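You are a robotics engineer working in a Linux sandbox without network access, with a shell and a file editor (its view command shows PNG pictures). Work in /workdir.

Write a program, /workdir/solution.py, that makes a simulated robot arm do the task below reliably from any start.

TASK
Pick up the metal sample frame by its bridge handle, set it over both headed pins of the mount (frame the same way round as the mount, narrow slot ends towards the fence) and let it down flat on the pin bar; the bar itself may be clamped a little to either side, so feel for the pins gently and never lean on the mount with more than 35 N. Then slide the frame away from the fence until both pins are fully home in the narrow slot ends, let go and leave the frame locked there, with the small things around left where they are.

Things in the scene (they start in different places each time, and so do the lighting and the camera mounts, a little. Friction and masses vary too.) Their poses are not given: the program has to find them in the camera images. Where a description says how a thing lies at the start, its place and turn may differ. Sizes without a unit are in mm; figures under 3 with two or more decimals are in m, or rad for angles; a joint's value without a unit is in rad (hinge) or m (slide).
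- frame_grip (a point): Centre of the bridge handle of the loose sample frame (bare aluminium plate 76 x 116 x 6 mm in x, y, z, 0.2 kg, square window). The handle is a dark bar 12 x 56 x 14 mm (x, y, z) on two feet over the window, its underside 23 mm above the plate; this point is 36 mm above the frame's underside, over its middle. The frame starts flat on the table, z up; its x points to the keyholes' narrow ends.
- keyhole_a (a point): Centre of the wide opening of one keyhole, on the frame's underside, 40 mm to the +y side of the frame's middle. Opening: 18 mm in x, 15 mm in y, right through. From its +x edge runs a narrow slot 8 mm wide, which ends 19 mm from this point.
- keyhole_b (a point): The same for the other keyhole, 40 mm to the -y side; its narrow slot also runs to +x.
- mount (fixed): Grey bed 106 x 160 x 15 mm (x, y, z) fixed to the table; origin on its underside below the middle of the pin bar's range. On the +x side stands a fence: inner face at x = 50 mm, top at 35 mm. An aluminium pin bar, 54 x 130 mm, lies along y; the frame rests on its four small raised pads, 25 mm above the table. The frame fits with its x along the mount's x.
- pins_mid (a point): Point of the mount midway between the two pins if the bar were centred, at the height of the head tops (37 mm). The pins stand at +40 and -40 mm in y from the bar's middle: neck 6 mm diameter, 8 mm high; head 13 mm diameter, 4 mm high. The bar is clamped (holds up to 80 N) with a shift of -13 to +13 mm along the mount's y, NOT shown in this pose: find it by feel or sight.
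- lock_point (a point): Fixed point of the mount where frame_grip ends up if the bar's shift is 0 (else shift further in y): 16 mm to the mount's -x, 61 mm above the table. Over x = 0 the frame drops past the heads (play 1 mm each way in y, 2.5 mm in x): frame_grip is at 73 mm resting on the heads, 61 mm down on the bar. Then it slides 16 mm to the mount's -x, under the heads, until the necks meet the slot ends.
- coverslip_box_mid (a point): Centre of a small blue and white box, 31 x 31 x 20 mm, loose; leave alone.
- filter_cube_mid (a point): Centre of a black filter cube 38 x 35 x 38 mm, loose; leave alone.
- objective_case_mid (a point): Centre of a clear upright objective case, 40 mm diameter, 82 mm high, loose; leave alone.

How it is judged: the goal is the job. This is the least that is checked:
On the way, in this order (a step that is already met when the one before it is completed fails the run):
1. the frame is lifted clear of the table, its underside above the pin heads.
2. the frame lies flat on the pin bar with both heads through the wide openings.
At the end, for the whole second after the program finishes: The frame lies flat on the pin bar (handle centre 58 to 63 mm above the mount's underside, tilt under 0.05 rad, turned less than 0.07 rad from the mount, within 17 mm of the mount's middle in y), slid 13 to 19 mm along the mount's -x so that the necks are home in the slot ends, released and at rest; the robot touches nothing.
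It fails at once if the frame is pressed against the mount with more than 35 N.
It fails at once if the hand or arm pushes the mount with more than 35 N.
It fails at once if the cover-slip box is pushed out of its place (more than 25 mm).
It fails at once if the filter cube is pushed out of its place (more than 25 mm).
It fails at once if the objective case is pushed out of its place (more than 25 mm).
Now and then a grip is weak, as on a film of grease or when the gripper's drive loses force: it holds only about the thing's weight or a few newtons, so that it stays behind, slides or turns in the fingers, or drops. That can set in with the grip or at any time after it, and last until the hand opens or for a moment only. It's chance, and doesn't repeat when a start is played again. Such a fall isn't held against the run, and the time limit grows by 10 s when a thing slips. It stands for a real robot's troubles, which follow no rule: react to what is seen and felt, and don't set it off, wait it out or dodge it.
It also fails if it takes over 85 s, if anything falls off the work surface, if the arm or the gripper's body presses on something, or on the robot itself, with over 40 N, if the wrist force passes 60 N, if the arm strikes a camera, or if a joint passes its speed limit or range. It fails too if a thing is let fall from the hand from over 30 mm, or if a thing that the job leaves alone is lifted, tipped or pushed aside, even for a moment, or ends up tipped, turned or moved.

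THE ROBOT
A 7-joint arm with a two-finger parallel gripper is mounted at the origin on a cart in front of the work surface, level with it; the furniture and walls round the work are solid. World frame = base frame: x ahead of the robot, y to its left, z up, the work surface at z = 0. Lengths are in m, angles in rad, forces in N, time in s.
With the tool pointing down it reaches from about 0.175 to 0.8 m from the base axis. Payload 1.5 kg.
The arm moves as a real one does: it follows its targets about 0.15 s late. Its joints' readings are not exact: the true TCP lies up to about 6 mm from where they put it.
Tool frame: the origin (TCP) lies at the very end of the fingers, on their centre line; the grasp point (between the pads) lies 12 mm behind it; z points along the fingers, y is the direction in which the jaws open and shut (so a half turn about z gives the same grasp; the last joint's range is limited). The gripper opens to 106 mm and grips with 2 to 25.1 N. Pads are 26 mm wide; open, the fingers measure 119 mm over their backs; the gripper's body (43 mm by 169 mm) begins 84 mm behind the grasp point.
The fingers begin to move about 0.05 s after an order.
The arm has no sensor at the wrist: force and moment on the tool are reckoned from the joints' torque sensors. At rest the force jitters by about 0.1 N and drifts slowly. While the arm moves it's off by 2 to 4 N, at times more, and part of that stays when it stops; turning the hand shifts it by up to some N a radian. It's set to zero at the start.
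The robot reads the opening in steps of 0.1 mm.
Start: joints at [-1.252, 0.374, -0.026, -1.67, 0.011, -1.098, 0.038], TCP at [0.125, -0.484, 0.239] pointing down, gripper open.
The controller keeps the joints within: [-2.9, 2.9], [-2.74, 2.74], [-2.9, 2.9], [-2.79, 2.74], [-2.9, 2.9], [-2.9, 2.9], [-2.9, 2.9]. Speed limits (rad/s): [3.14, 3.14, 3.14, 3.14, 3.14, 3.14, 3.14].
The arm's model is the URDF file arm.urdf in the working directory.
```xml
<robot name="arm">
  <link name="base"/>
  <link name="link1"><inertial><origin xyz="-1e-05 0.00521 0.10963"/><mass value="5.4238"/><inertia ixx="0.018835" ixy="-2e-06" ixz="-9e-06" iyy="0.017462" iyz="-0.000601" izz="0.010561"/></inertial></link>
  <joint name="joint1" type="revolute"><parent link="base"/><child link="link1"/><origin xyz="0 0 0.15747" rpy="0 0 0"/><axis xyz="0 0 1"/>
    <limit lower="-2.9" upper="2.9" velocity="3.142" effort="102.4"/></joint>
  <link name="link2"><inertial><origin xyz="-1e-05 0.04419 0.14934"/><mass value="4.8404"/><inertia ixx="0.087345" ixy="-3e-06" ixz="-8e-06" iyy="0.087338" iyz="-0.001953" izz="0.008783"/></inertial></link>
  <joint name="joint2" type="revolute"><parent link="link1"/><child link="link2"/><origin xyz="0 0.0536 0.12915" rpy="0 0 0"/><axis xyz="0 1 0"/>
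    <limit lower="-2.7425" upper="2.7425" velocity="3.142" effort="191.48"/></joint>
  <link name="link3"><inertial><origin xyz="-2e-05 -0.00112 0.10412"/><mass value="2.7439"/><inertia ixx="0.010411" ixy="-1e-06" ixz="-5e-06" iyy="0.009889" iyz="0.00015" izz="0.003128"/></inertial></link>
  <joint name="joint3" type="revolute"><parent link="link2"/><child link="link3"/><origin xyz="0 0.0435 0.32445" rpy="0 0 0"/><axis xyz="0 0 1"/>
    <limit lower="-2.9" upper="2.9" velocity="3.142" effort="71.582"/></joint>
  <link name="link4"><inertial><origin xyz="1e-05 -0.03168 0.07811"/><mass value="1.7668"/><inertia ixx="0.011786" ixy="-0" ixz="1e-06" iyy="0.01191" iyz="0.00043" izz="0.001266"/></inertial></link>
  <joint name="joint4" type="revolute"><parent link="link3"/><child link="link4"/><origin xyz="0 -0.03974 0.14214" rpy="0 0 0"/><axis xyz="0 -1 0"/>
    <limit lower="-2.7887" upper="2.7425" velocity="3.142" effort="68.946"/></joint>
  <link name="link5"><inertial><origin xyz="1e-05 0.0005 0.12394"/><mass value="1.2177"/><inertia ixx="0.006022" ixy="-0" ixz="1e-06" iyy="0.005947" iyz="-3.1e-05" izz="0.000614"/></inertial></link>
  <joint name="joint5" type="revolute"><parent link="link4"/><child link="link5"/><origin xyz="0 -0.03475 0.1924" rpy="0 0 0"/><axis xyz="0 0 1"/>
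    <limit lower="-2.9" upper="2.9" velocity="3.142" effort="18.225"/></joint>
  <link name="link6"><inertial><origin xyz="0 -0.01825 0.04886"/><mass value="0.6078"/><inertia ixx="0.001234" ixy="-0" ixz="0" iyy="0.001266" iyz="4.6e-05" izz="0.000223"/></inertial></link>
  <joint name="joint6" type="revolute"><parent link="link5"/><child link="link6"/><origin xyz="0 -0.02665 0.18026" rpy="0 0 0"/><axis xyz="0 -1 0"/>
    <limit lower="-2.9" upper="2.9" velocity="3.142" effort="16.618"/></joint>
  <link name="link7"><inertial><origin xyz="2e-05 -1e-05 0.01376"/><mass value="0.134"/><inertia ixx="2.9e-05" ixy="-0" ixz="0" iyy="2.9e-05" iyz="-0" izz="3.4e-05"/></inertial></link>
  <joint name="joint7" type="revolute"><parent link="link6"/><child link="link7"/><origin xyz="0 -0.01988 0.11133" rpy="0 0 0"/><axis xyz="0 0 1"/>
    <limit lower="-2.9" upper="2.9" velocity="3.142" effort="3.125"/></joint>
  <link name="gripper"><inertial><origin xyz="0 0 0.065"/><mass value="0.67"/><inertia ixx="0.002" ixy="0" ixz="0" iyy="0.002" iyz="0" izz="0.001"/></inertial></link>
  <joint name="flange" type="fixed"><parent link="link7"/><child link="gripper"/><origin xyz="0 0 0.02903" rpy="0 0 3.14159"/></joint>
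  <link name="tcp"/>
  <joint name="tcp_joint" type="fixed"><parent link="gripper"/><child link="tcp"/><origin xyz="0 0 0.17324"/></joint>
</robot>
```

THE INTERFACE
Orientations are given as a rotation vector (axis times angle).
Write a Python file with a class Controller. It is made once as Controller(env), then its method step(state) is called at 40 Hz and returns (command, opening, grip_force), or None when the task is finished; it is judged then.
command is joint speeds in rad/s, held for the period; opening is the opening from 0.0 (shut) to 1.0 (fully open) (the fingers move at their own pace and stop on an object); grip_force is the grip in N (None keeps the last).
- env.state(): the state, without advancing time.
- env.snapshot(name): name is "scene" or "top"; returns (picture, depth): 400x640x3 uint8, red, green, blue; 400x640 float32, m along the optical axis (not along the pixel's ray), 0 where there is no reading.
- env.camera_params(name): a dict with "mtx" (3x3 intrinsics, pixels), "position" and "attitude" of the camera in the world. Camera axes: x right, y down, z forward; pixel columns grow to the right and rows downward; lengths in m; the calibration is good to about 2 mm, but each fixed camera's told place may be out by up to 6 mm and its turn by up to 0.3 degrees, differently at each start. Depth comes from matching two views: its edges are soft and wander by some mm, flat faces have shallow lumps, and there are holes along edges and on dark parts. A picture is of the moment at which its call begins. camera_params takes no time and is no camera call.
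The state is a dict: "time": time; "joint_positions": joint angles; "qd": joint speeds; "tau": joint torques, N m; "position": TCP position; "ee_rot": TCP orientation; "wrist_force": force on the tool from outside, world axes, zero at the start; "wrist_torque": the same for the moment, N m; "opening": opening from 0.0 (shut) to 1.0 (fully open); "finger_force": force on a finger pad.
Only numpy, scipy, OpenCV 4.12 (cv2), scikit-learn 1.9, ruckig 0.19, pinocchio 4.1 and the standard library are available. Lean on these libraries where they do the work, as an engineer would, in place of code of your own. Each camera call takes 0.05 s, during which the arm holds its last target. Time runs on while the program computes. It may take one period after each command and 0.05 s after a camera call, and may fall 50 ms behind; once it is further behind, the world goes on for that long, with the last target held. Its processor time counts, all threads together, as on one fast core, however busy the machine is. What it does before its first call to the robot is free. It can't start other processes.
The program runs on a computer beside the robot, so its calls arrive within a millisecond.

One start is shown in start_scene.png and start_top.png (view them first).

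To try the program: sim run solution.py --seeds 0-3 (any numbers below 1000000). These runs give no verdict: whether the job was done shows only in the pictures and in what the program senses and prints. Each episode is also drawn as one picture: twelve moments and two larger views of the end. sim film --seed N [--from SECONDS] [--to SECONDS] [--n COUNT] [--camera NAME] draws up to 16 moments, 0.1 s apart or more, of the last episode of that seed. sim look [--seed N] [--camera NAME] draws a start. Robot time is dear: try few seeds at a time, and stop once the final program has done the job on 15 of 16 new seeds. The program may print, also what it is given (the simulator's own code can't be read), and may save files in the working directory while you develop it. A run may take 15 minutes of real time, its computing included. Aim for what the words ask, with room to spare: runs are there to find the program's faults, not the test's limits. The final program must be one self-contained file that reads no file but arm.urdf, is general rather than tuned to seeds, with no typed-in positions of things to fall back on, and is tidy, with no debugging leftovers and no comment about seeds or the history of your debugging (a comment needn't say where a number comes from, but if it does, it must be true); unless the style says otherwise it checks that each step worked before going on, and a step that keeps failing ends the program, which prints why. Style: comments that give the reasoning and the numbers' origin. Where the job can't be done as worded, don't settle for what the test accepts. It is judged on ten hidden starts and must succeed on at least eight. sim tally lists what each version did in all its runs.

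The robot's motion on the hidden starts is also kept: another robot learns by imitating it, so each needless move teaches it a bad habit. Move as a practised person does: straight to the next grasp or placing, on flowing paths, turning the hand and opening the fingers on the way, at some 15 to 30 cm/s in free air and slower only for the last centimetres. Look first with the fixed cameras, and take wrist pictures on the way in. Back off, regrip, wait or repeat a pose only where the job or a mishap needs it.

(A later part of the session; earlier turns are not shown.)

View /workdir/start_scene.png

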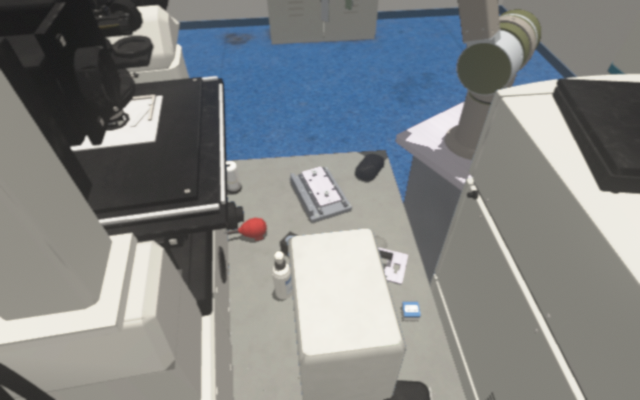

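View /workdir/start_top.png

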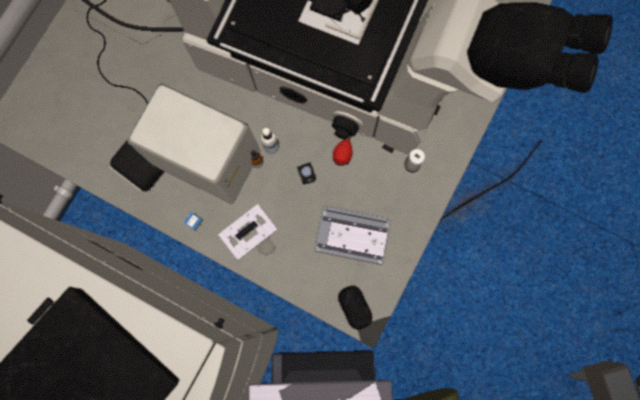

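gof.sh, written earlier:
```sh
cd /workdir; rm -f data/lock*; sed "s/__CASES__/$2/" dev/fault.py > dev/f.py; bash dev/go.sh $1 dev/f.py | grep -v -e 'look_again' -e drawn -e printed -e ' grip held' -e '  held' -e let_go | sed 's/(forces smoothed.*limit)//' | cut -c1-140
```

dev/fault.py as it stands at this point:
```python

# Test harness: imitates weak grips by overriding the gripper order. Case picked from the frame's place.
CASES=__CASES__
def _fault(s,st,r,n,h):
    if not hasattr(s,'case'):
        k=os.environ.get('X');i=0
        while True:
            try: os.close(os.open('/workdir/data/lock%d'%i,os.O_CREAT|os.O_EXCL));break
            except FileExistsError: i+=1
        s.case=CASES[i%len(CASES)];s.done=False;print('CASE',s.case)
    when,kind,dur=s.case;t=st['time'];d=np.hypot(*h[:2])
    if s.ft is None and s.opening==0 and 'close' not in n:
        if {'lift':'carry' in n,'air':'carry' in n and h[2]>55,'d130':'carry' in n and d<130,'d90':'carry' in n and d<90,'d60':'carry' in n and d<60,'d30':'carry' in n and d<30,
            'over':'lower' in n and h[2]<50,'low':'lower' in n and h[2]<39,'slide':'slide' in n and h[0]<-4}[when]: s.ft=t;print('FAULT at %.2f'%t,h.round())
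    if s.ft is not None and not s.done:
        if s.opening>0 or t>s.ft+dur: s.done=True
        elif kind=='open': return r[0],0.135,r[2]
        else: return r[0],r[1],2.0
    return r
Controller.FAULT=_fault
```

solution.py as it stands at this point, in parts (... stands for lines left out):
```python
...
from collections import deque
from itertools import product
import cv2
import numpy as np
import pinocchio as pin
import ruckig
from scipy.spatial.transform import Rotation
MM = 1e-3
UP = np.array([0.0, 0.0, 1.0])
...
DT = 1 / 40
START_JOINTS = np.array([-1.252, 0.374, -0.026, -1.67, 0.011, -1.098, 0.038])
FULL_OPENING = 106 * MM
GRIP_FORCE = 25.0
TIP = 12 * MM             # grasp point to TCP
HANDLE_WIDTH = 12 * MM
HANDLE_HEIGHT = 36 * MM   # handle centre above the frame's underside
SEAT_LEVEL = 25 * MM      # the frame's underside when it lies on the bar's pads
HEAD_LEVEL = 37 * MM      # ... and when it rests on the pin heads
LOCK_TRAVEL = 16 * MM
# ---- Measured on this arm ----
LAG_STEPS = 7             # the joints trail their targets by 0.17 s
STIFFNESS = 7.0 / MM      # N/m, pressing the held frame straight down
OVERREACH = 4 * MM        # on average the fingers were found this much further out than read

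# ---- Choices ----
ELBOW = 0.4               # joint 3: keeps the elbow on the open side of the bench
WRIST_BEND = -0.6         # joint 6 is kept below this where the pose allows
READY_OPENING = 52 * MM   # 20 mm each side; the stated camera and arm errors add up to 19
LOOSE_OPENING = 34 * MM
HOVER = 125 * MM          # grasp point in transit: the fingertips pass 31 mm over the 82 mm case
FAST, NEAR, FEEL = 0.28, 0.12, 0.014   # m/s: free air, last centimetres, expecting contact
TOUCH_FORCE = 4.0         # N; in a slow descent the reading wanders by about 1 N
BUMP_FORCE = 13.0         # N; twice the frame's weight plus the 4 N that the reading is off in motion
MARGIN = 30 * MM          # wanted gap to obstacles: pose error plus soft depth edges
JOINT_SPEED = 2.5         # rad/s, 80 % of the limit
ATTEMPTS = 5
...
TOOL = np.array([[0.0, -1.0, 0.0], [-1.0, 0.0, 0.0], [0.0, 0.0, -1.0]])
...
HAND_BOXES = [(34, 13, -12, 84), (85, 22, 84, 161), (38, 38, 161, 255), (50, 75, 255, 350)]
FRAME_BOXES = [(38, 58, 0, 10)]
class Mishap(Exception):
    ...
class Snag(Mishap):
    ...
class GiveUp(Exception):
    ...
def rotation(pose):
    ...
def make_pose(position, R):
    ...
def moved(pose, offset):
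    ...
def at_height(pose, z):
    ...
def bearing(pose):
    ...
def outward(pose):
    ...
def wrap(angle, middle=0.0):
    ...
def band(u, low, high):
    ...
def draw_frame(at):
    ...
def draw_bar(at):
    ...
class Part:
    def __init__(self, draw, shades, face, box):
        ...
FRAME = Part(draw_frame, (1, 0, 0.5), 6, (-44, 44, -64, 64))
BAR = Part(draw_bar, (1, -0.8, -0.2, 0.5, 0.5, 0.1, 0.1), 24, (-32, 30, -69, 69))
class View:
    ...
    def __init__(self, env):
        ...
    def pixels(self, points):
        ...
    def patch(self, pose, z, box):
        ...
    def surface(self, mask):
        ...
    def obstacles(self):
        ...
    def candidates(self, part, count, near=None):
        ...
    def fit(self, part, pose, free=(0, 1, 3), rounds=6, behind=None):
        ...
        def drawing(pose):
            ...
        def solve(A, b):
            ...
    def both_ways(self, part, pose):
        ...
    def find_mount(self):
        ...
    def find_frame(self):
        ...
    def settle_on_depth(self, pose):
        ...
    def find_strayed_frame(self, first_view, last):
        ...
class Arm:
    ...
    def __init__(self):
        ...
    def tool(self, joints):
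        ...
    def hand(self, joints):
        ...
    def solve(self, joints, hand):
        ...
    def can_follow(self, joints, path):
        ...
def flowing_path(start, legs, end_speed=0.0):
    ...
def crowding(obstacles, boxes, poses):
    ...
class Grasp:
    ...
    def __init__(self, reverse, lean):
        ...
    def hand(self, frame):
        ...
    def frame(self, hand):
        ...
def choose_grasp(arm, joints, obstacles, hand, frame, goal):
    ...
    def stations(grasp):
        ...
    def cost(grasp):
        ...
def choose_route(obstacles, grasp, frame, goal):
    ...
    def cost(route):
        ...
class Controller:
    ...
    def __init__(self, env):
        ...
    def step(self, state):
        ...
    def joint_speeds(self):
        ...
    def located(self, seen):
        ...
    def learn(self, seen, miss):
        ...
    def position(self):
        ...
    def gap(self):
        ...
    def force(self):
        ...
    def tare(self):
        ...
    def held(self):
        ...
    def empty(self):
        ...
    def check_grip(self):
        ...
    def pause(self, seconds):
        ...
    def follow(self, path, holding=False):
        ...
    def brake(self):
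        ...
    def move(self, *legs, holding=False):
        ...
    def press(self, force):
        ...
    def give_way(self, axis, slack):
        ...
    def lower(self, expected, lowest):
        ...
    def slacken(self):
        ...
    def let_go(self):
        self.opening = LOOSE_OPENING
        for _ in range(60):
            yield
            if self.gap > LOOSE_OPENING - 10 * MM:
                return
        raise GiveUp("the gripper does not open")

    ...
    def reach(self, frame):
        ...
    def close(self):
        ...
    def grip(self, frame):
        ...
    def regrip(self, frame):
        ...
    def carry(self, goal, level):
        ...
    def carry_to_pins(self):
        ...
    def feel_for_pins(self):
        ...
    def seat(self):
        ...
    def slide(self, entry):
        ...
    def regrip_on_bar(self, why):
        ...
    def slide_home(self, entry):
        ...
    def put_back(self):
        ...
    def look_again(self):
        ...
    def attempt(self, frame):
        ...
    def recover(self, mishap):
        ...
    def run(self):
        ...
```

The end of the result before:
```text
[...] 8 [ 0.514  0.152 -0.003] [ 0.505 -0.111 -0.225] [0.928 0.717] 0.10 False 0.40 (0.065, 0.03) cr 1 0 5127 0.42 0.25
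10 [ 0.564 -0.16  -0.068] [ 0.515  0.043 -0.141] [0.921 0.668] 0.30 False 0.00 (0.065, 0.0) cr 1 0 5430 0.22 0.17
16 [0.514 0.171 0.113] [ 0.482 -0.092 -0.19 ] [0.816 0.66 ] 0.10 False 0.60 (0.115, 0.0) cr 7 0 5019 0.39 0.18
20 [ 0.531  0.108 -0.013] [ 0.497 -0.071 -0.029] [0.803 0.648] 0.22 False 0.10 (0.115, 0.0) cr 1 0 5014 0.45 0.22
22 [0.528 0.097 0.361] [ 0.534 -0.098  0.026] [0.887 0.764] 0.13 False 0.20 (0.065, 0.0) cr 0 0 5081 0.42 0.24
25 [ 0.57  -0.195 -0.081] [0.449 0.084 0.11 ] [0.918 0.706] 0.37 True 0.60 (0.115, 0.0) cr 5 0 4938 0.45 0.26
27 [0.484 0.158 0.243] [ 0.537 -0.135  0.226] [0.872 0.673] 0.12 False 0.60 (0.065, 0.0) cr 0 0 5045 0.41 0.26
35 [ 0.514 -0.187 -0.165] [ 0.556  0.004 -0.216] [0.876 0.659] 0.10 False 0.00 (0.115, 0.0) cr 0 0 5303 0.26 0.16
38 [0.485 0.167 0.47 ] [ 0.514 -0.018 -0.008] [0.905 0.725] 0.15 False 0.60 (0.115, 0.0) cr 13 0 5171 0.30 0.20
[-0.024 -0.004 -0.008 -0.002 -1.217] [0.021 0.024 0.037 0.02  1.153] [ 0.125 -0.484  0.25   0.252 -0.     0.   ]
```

```bash
cd /workdir; sed -i 's/^WRIST_BEND = -0.6/WRIST_BEND = -0.5/; s/        self.opening = LOOSE_OPENING$/        self.opening = max(self.opening, LOOSE_OPENING)/' solution.py
sed -i "s/            try: os.close.*/            i=int(np.argmin([np.hypot(*(s.home[:2]-q)) for q in CASES[0]]))if CASES[0] else None\n            if i is not None: break\n            i=0\n            while True:\n              try: os.close(os.open('\/workdir\/data\/lock%d'%i,os.O_CREAT|os.O_EXCL));break\n              except FileExistsError: i+=1\n            break/; /^            except FileExistsError/d; s/s.case=CASES\[i%len(CASES)\]/s.case=CASES[1+i%(len(CASES)-1)]/" dev/fault.py
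bash dev/gof.sh 16 "[None,('d30','open',.25)]" & sleep 8; wait; bash dev/gof.sh 17 "[None,('over','open',.2)]"; bash dev/gof.sh 20-27 "[None,('air','open',.06),('d130','open',.08),('over','open',.08),('d30','open',.25),('air','weak',9),('d60','open',.25),('over','weak',9),('air','open',.3)]"
```

```text
seed 16: ran (19.07 s, 0.75 s of it while the program computed)
  peaks : {'wrist_N': 8.98, 'joint_speed': 0.3}
    0.00 reach held [-437.8 -517.8  210.9] F [0. 0. 0.] lean 0.00 (0.065, 0.0)
    CASE ('d30', 'open', 0.25)
    4.35 carry held [ -70.9 -179.     0. ] F [1.  0.2 1.1] shift [1.6 0.4 0. ]
    FAULT at 5.78 [-11. -24.  65.]
    6.03 seat/lower held [-1.  -0.7 60.4] F [0. 0. 0.]
    At 6.2 s: the frame slipped out of the fingers.
      seen [-2.9  0.7 25. ] [0. 0. 0.]
    8.80 reach held [-251.7 -364.3  104.4] F [-2.7  1.   0.6] lean 0.00 (0.065, 0.0)
    12.83 slide held [-2.8  0.7 25. ] F [0. 0. 0.]
    13.76 slide/slacken held [-16.1  -0.3  25.3] F [ 8.2 -2.7 -5.5]
    The frame is locked.
      seen [-16.4  -0.2  25. ] [-0.  0.  0.]
    log 23 dyaw 0.11 dbear 0.40 maxF 5.0
1 run
seed 17: ran (20.46 s, 0.81 s of it while the program computed)
  peaks : {'wrist_N': 11.44, 'joint_speed': 0.33}
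    0.00 reach held [-207.9 -621.7  210.9] F [0. 0. 0.] lean 0.00 (0.065, 0.0)
    CASE ('over', 'open', 0.2)
    4.29 carry held [  63.8 -243.6    0. ] F [1.6 0.7 0.2] shift [3.  1.9 0. ]
    6.19 seat/lower held [-0.4 -0.3 61.2] F [0. 0. 0.]
    FAULT at 6.54 [ 1. -0. 49.]
    At 6.9 s: the frame slipped out of the fingers.
      seen [-1.4  1.4 25. ] [-0.  0.  0.]
    9.69 reach held [-133.2 -459.9  104.4] F [ 0.6 -0.3 -1.3] lean 0.00 (0.065, 0.0)
    13.93 slide held [-1.9  1.4 25. ] F [0. 0. 0.]
    14.98 slide/slacken held [-16.7  -0.5  25.3] F [ 8.1 -0.6 -7.3]
    The frame is locked.
      seen [-16.1  -0.3  25. ] [-0.  0.  0.]
    log 24 dyaw -0.47 dbear 0.50 maxF 10.9
1 run
seed 20: ran (10.28 s, 0.56 s of it while the program computed)
  peaks : {'wrist_N': 3.89, 'joint_speed': 0.27}
    0.00 reach held [-354.9 -426.8  211.1] F [0. 0. 0.] lean 0.10 (0.115, 0.0)
    CASE ('air', 'open', 0.06)
    5.18 carry held [ 27.9 179.4   0. ] F [0.6 0.4 0.9] shift [ 0.8 -0.2  0. ]
    FAULT at 5.83 [ 26. 179.  59.]
    6.03 carry/brake held [ 26.8 179.1  95.1] F [-1.3  0.2 -1.4]
    At 6.2 s: the frame slipped out of the fingers.
    Giving up: the frame is not to be seen lying handle up
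    log 25 dyaw -0.02 dbear -0.34 maxF 4.8
seed 21: ran (33.15 s, 1.1 s of it while the program computed)
  peaks : {'wrist_N': 9.67, 'joint_speed': 0.34}
    0.00 reach held [-468.9 -479.4  210.9] F [0. 0. 0.] lean 0.00 (0.065, 0.0)
    CASE ('d130', 'open', 0.08)
    4.38 carry held [ -62.6 -198.6    0. ] F [-0.8 -0.1 -0. ] shift [-1.5  0.7  0. ]
    FAULT at 5.48 [ -37. -122.   65.]
    5.71 carry/brake held [-19.6 -63.1  65.9] F [-0.6  0.9 -1. ]
    At 5.9 s: the frame slipped out of the fingers.
      seen [-17.4 -85.6  19.1] [-0.17 -0.04  0.35]
    8.46 reach held [-325.2 -342.6  105.5] F [-0.3 -0.2 -0.8] lean 0.00 (0.065, 0.0)
    12.12 put_back/carry held [-18.5 -84.5  19.1] F [-1.6 -0.1  1.2] shift [-1.5  0.7  0. ]
    14.65 put_back/lower held [ -64.8 -196.9   35.4] F [0. 0. 0.]
      seen [ -64.  -198.1    0. ] [-0.47  0.    0.  ]
    18.90 reach held [-325.  -343.1  104.7] F [0.2 0.3 2.2] lean 0.00 (0.065, 0.0)
    22.48 carry held [ -63.6 -196.     0. ] F [ 0.  -0.2  0.5] shift [-1.4  0.6  0. ]
    24.21 seat/lower held [-0.9 -0.7 60.3] F [0. 0. 0.]
    26.28 slide held [ 0.5 -0.1 24.8] F [-3.1  0.6 10.9]
    27.68 slide/slacken held [-19.7  -0.1  25. ] F [ 8.1 -2.6  0.2]
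    The frame is locked.
      seen [-16.3  -1.1  25. ] [-0.  0.  0.]
    log 27 dyaw 0.46 dbear 0.39 maxF 4.8
seed 22: ran (33.49 s, 1.14 s of it while the program computed)
  peaks : {'wrist_N': 9.5, 'joint_speed': 0.37}
    0.00 reach held [-412.5 -382.8  211.6] F [0. 0. 0.] lean 0.20 (0.065, 0.0)
    CASE ('d30', 'open', 0.25)
    5.12 carry held [  1.  194.2   0. ] F [0.9 0.7 1.1] shift [-0.5 -0.3  0. ]
    FAULT at 6.55 [-1. 28. 65.]
    6.83 seat/lower held [ 0.   1.5 60.7] F [0. 0. 0.]
    At 7.0 s: the frame slipped out of the fingers.
      seen [-10.5   7.2  36. ] [ 0.02 -0.46 -0.01]
    9.07 reach held [-239.  -205.7  107.4] F [-0.7  0.9  1. ] lean 0.40 (0.065, 0.0)
    12.29 put_back/carry held [-10.7   7.1  35.9] F [-0.4  0.2 -0.4] shift [-0.5 -0.3  0. ]
    14.94 put_back/lower held [ -0.4 192.8  35.6] F [0. 0. 0.]
      seen [ -3.3 197.4   0. ] [0.32 0.   0.  ]
    19.44 reach held [-236.3 -198.4  105.2] F [-0.7  2.6  1. ] lean 0.20 (0.065, 0.0)
    23.54 carry held [ -5.1 195.7   0. ] F [0.1 0.3 0.3] shift [0.8 0.4 0. ]
    25.24 seat/lower held [-0.4  1.6 60.3] F [0. 0. 0.]
    27.32 slide held [ 0.3 -0.1 24.6] F [-2.5 -0.1  8.5]
    28.59 slide/slacken held [-17.4  -0.1  24.9] F [ 9.5 -0.5  2.6]
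    The frame is locked.
      seen [-15.8  -1.3  25. ] [-0.  0.  0.]
    log 28 dyaw -0.34 dbear -0.36 maxF 4.0
seed 23: ran (20.32 s, 0.92 s of it while the program computed)
  peaks : {'wrist_N': 10.06, 'joint_speed': 0.29}
    0.00 reach held [-420.9 -510.   210.9] F [0. 0. 0.] lean 0.00 (0.065, 0.0)
    CASE ('over', 'open', 0.08)
    4.58 carry held [   5.8 -166.     0. ] F [-0.4  0.8  0.7] shift [-0.6  0.   0. ]
    6.18 seat/lower held [ 1.  -0.3 61.4] F [0. 0. 0.]
    FAULT at 6.53 [ 0. -1. 49.]
    At 6.8 s: the frame slipped out of the fingers.
      seen [ 0.2 -0.4 25. ] [-0.04  0.    0.  ]
    9.41 reach held [-272.7 -340.9  104.6] F [-1.4 -0.   0.8] lean 0.00 (0.065, 0.0)
    13.80 slide held [ 0.2 -0.  25. ] F [0. 0. 0.]
    14.93 slide/slacken held [-17.   -0.3  25.3] F [ 8.3 -0.7 -8.8]
    The frame is locked.
      seen [-16.   -0.8  25. ] [-0.02  0.    0.  ]
    log 26 dyaw 0.13 dbear 0.29 maxF 4.0
seed 24: ran (19.46 s, 0.61 s of it while the program computed)
  peaks : {'wrist_N': 13.2, 'joint_speed': 0.36}
    0.00 reach held [-417.5 -524.7  210.9] F [0. 0. 0.] lean 0.00 (0.065, 0.0)
    CASE ('air', 'weak', 9)
    4.37 carry held [ -30.8 -219.4    0. ] F [ 0.7 -1.5  2. ] shift [ 3.6 -2.5  0. ]
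    FAULT at 5.04 [ -33. -217.   57.]
    6.14 seat/lower held [-0.9 -0.9 60.3] F [0. 0. 0.]
    7.42 seat/feel_for_pins held [ 0.4  0.4 34.7] F [-0.2  1.3  2.6]
    9.24 seat/lower held [ 1.2 -4.6 33.2] F [1.4 4.3 3.7]
    Gripping again: the frame has shifted in the fingers.
    9.47 regrip_on_bar/slacken held [ 1.2 -5.2 33. ] F [1.3 4.6 4.1]
    9.72 regrip_on_bar/regrip held [-0.9 -7.5 32.5] F [0.8 1.4 2. ]
    10.09 regrip_on_bar/regrip/grip held [ 1.6 -5.6 27.7] F [0.3 1.5 3.2]
    10.84 slide held [ 1.2 -5.2 25. ] F [0. 0. 0.]
    Gripping again: the frame sticks before the slot ends.
    11.82 regrip_on_bar/slacken held [-10.6  -4.6  25.7] F [12.1 -2.5 -8. ]
    12.07 regrip_on_bar/regrip held [-15.5  -5.7  24.2] F [ 1.6 -0.5 -1.6]
    12.22 regrip_on_bar/regrip/grip held [-13.3  -5.1  24.4] F [ 0.9 -0.7 -1.4]
    12.97 slide held [-9.4 -4.6 25. ] F [0. 0. 0.]
    13.99 slide/slacken held [-12.3  -2.6  27.7] F [11.  -0.2  0.2]
    The frame is locked.
      seen [-5.5 -3.7 25. ] [0. 0. 0.]
    log 29 dyaw 0.60 dbear 0.47 maxF 5.3
seed 25: ran (11.12 s, 0.45 s of it while the program computed)
  peaks : {'wrist_N': 2.98, 'joint_speed': 0.36}
    0.00 reach held [-377.2 -548.8  217.2] F [0. 0. 0.] lean 0.60 (0.115, 0.0)
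    CASE ('d60', 'open', 0.25)
    4.40 carry held [  84.3 -289.2    0. ] F [ 1.1 -1.   0.8] shift [3.3 0.5 0. ]
    FAULT at 6.40 [ 16. -51. 116.]
    6.80 carry/brake held [ 1.100e+00 -1.000e-01  1.069e+02] F [ 0.4 -0.1  1.4]
    At 7.0 s: the frame slipped out of the fingers.
    Giving up: the frame is not to be seen lying handle up
    log 30 dyaw 0.19 dbear 0.51 maxF 4.8
seed 26: ran (16.35 s, 0.5 s of it while the program computed)
  peaks : {'wrist_N': 16.37, 'joint_speed': 0.31}
    0.00 reach held [-325.1 -384.   210.9] F [0. 0. 0.] lean 0.00 (0.065, 0.0)
    CASE ('over', 'weak', 9)
    5.03 carry held [  8.9 192.9   0. ] F [0.8 0.3 0.6] shift [ 3.4 -1.7  0. ]
    6.70 seat/lower held [-0.2  1.2 60.7] F [0. 0. 0.]
    FAULT at 7.05 [ 1.  0. 49.]
    8.72 slide held [ 0.5 -0.2 24.7] F [-0.9  0.3  4. ]
    Gripping again: the fingers gave way in the slide.
    9.90 regrip_on_bar/slacken held [-19.3  -0.   24.7] F [4.4 1.3 2.8]
    10.15 regrip_on_bar/regrip held [-23.4  -0.5  24.1] F [-2.7  0.4  2.6]
    10.35 regrip_on_bar/regrip/grip held [-22.3  -0.6  23.7] F [-1.5  0.6  2.3]
    11.07 slide held [-17.  -0.  25.] F [0. 0. 0.]
    11.60 slide/slacken held [-17.7   0.2  25.3] F [  8.6  -2.8 -10.3]
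    The frame is locked.
      seen [-15.4  -0.7  25. ] [-0.01  0.    0.  ]
    log 31 dyaw 0.06 dbear -0.35 maxF 6.3
seed 27: ran (23.32 s, 0.75 s of it while the program computed)
  peaks : {'wrist_N': 7.86, 'joint_speed': 0.18}
    0.00 reach held [-474.8 -270.3  217.2] F [0. 0. 0.] lean 0.60 (0.065, 0.0)
    CASE ('air', 'open', 0.3)
    5.18 carry held [ 16.  294.3   0. ] F [-0.9 -0.2  0.9] shift [-1.7 -0.3  0. ]
    FAULT at 5.83 [ 17. 293.  55.]
    6.28 carry/brake held [ 13.1 212.3  65.3] F [-0.3  1.   0.2]
    At 6.4 s: the frame slipped out of the fingers.
      seen [ 21.  287.9   0. ] [0.02 0.   0.  ]
    8.86 reach held [-291.6 -135.3  110.4] F [-0.8 -1.8 -0.9] lean 0.50 (0.065, 0.0)
    13.12 carry held [ 20.3 284.9   0. ] F [-0.1  0.1  0.2] shift [-1.6 -0.3  0. ]
    15.14 seat/lower held [-0.4  1.1 59.7] F [0. 0. 0.]
    17.37 slide held [ 0.1  1.4 24.6] F [-0.1  1.1  8.2]
    18.47 slide/slacken held [-17.   -1.   24.8] F [ 8.4 -0.9  7.2]
    The frame is locked.
      seen [-14.9  -0.5  25.7] [-0.01 -0.06 -0.08]
    log 32 dyaw -0.02 dbear -0.56 maxF 5.4
8 run
```

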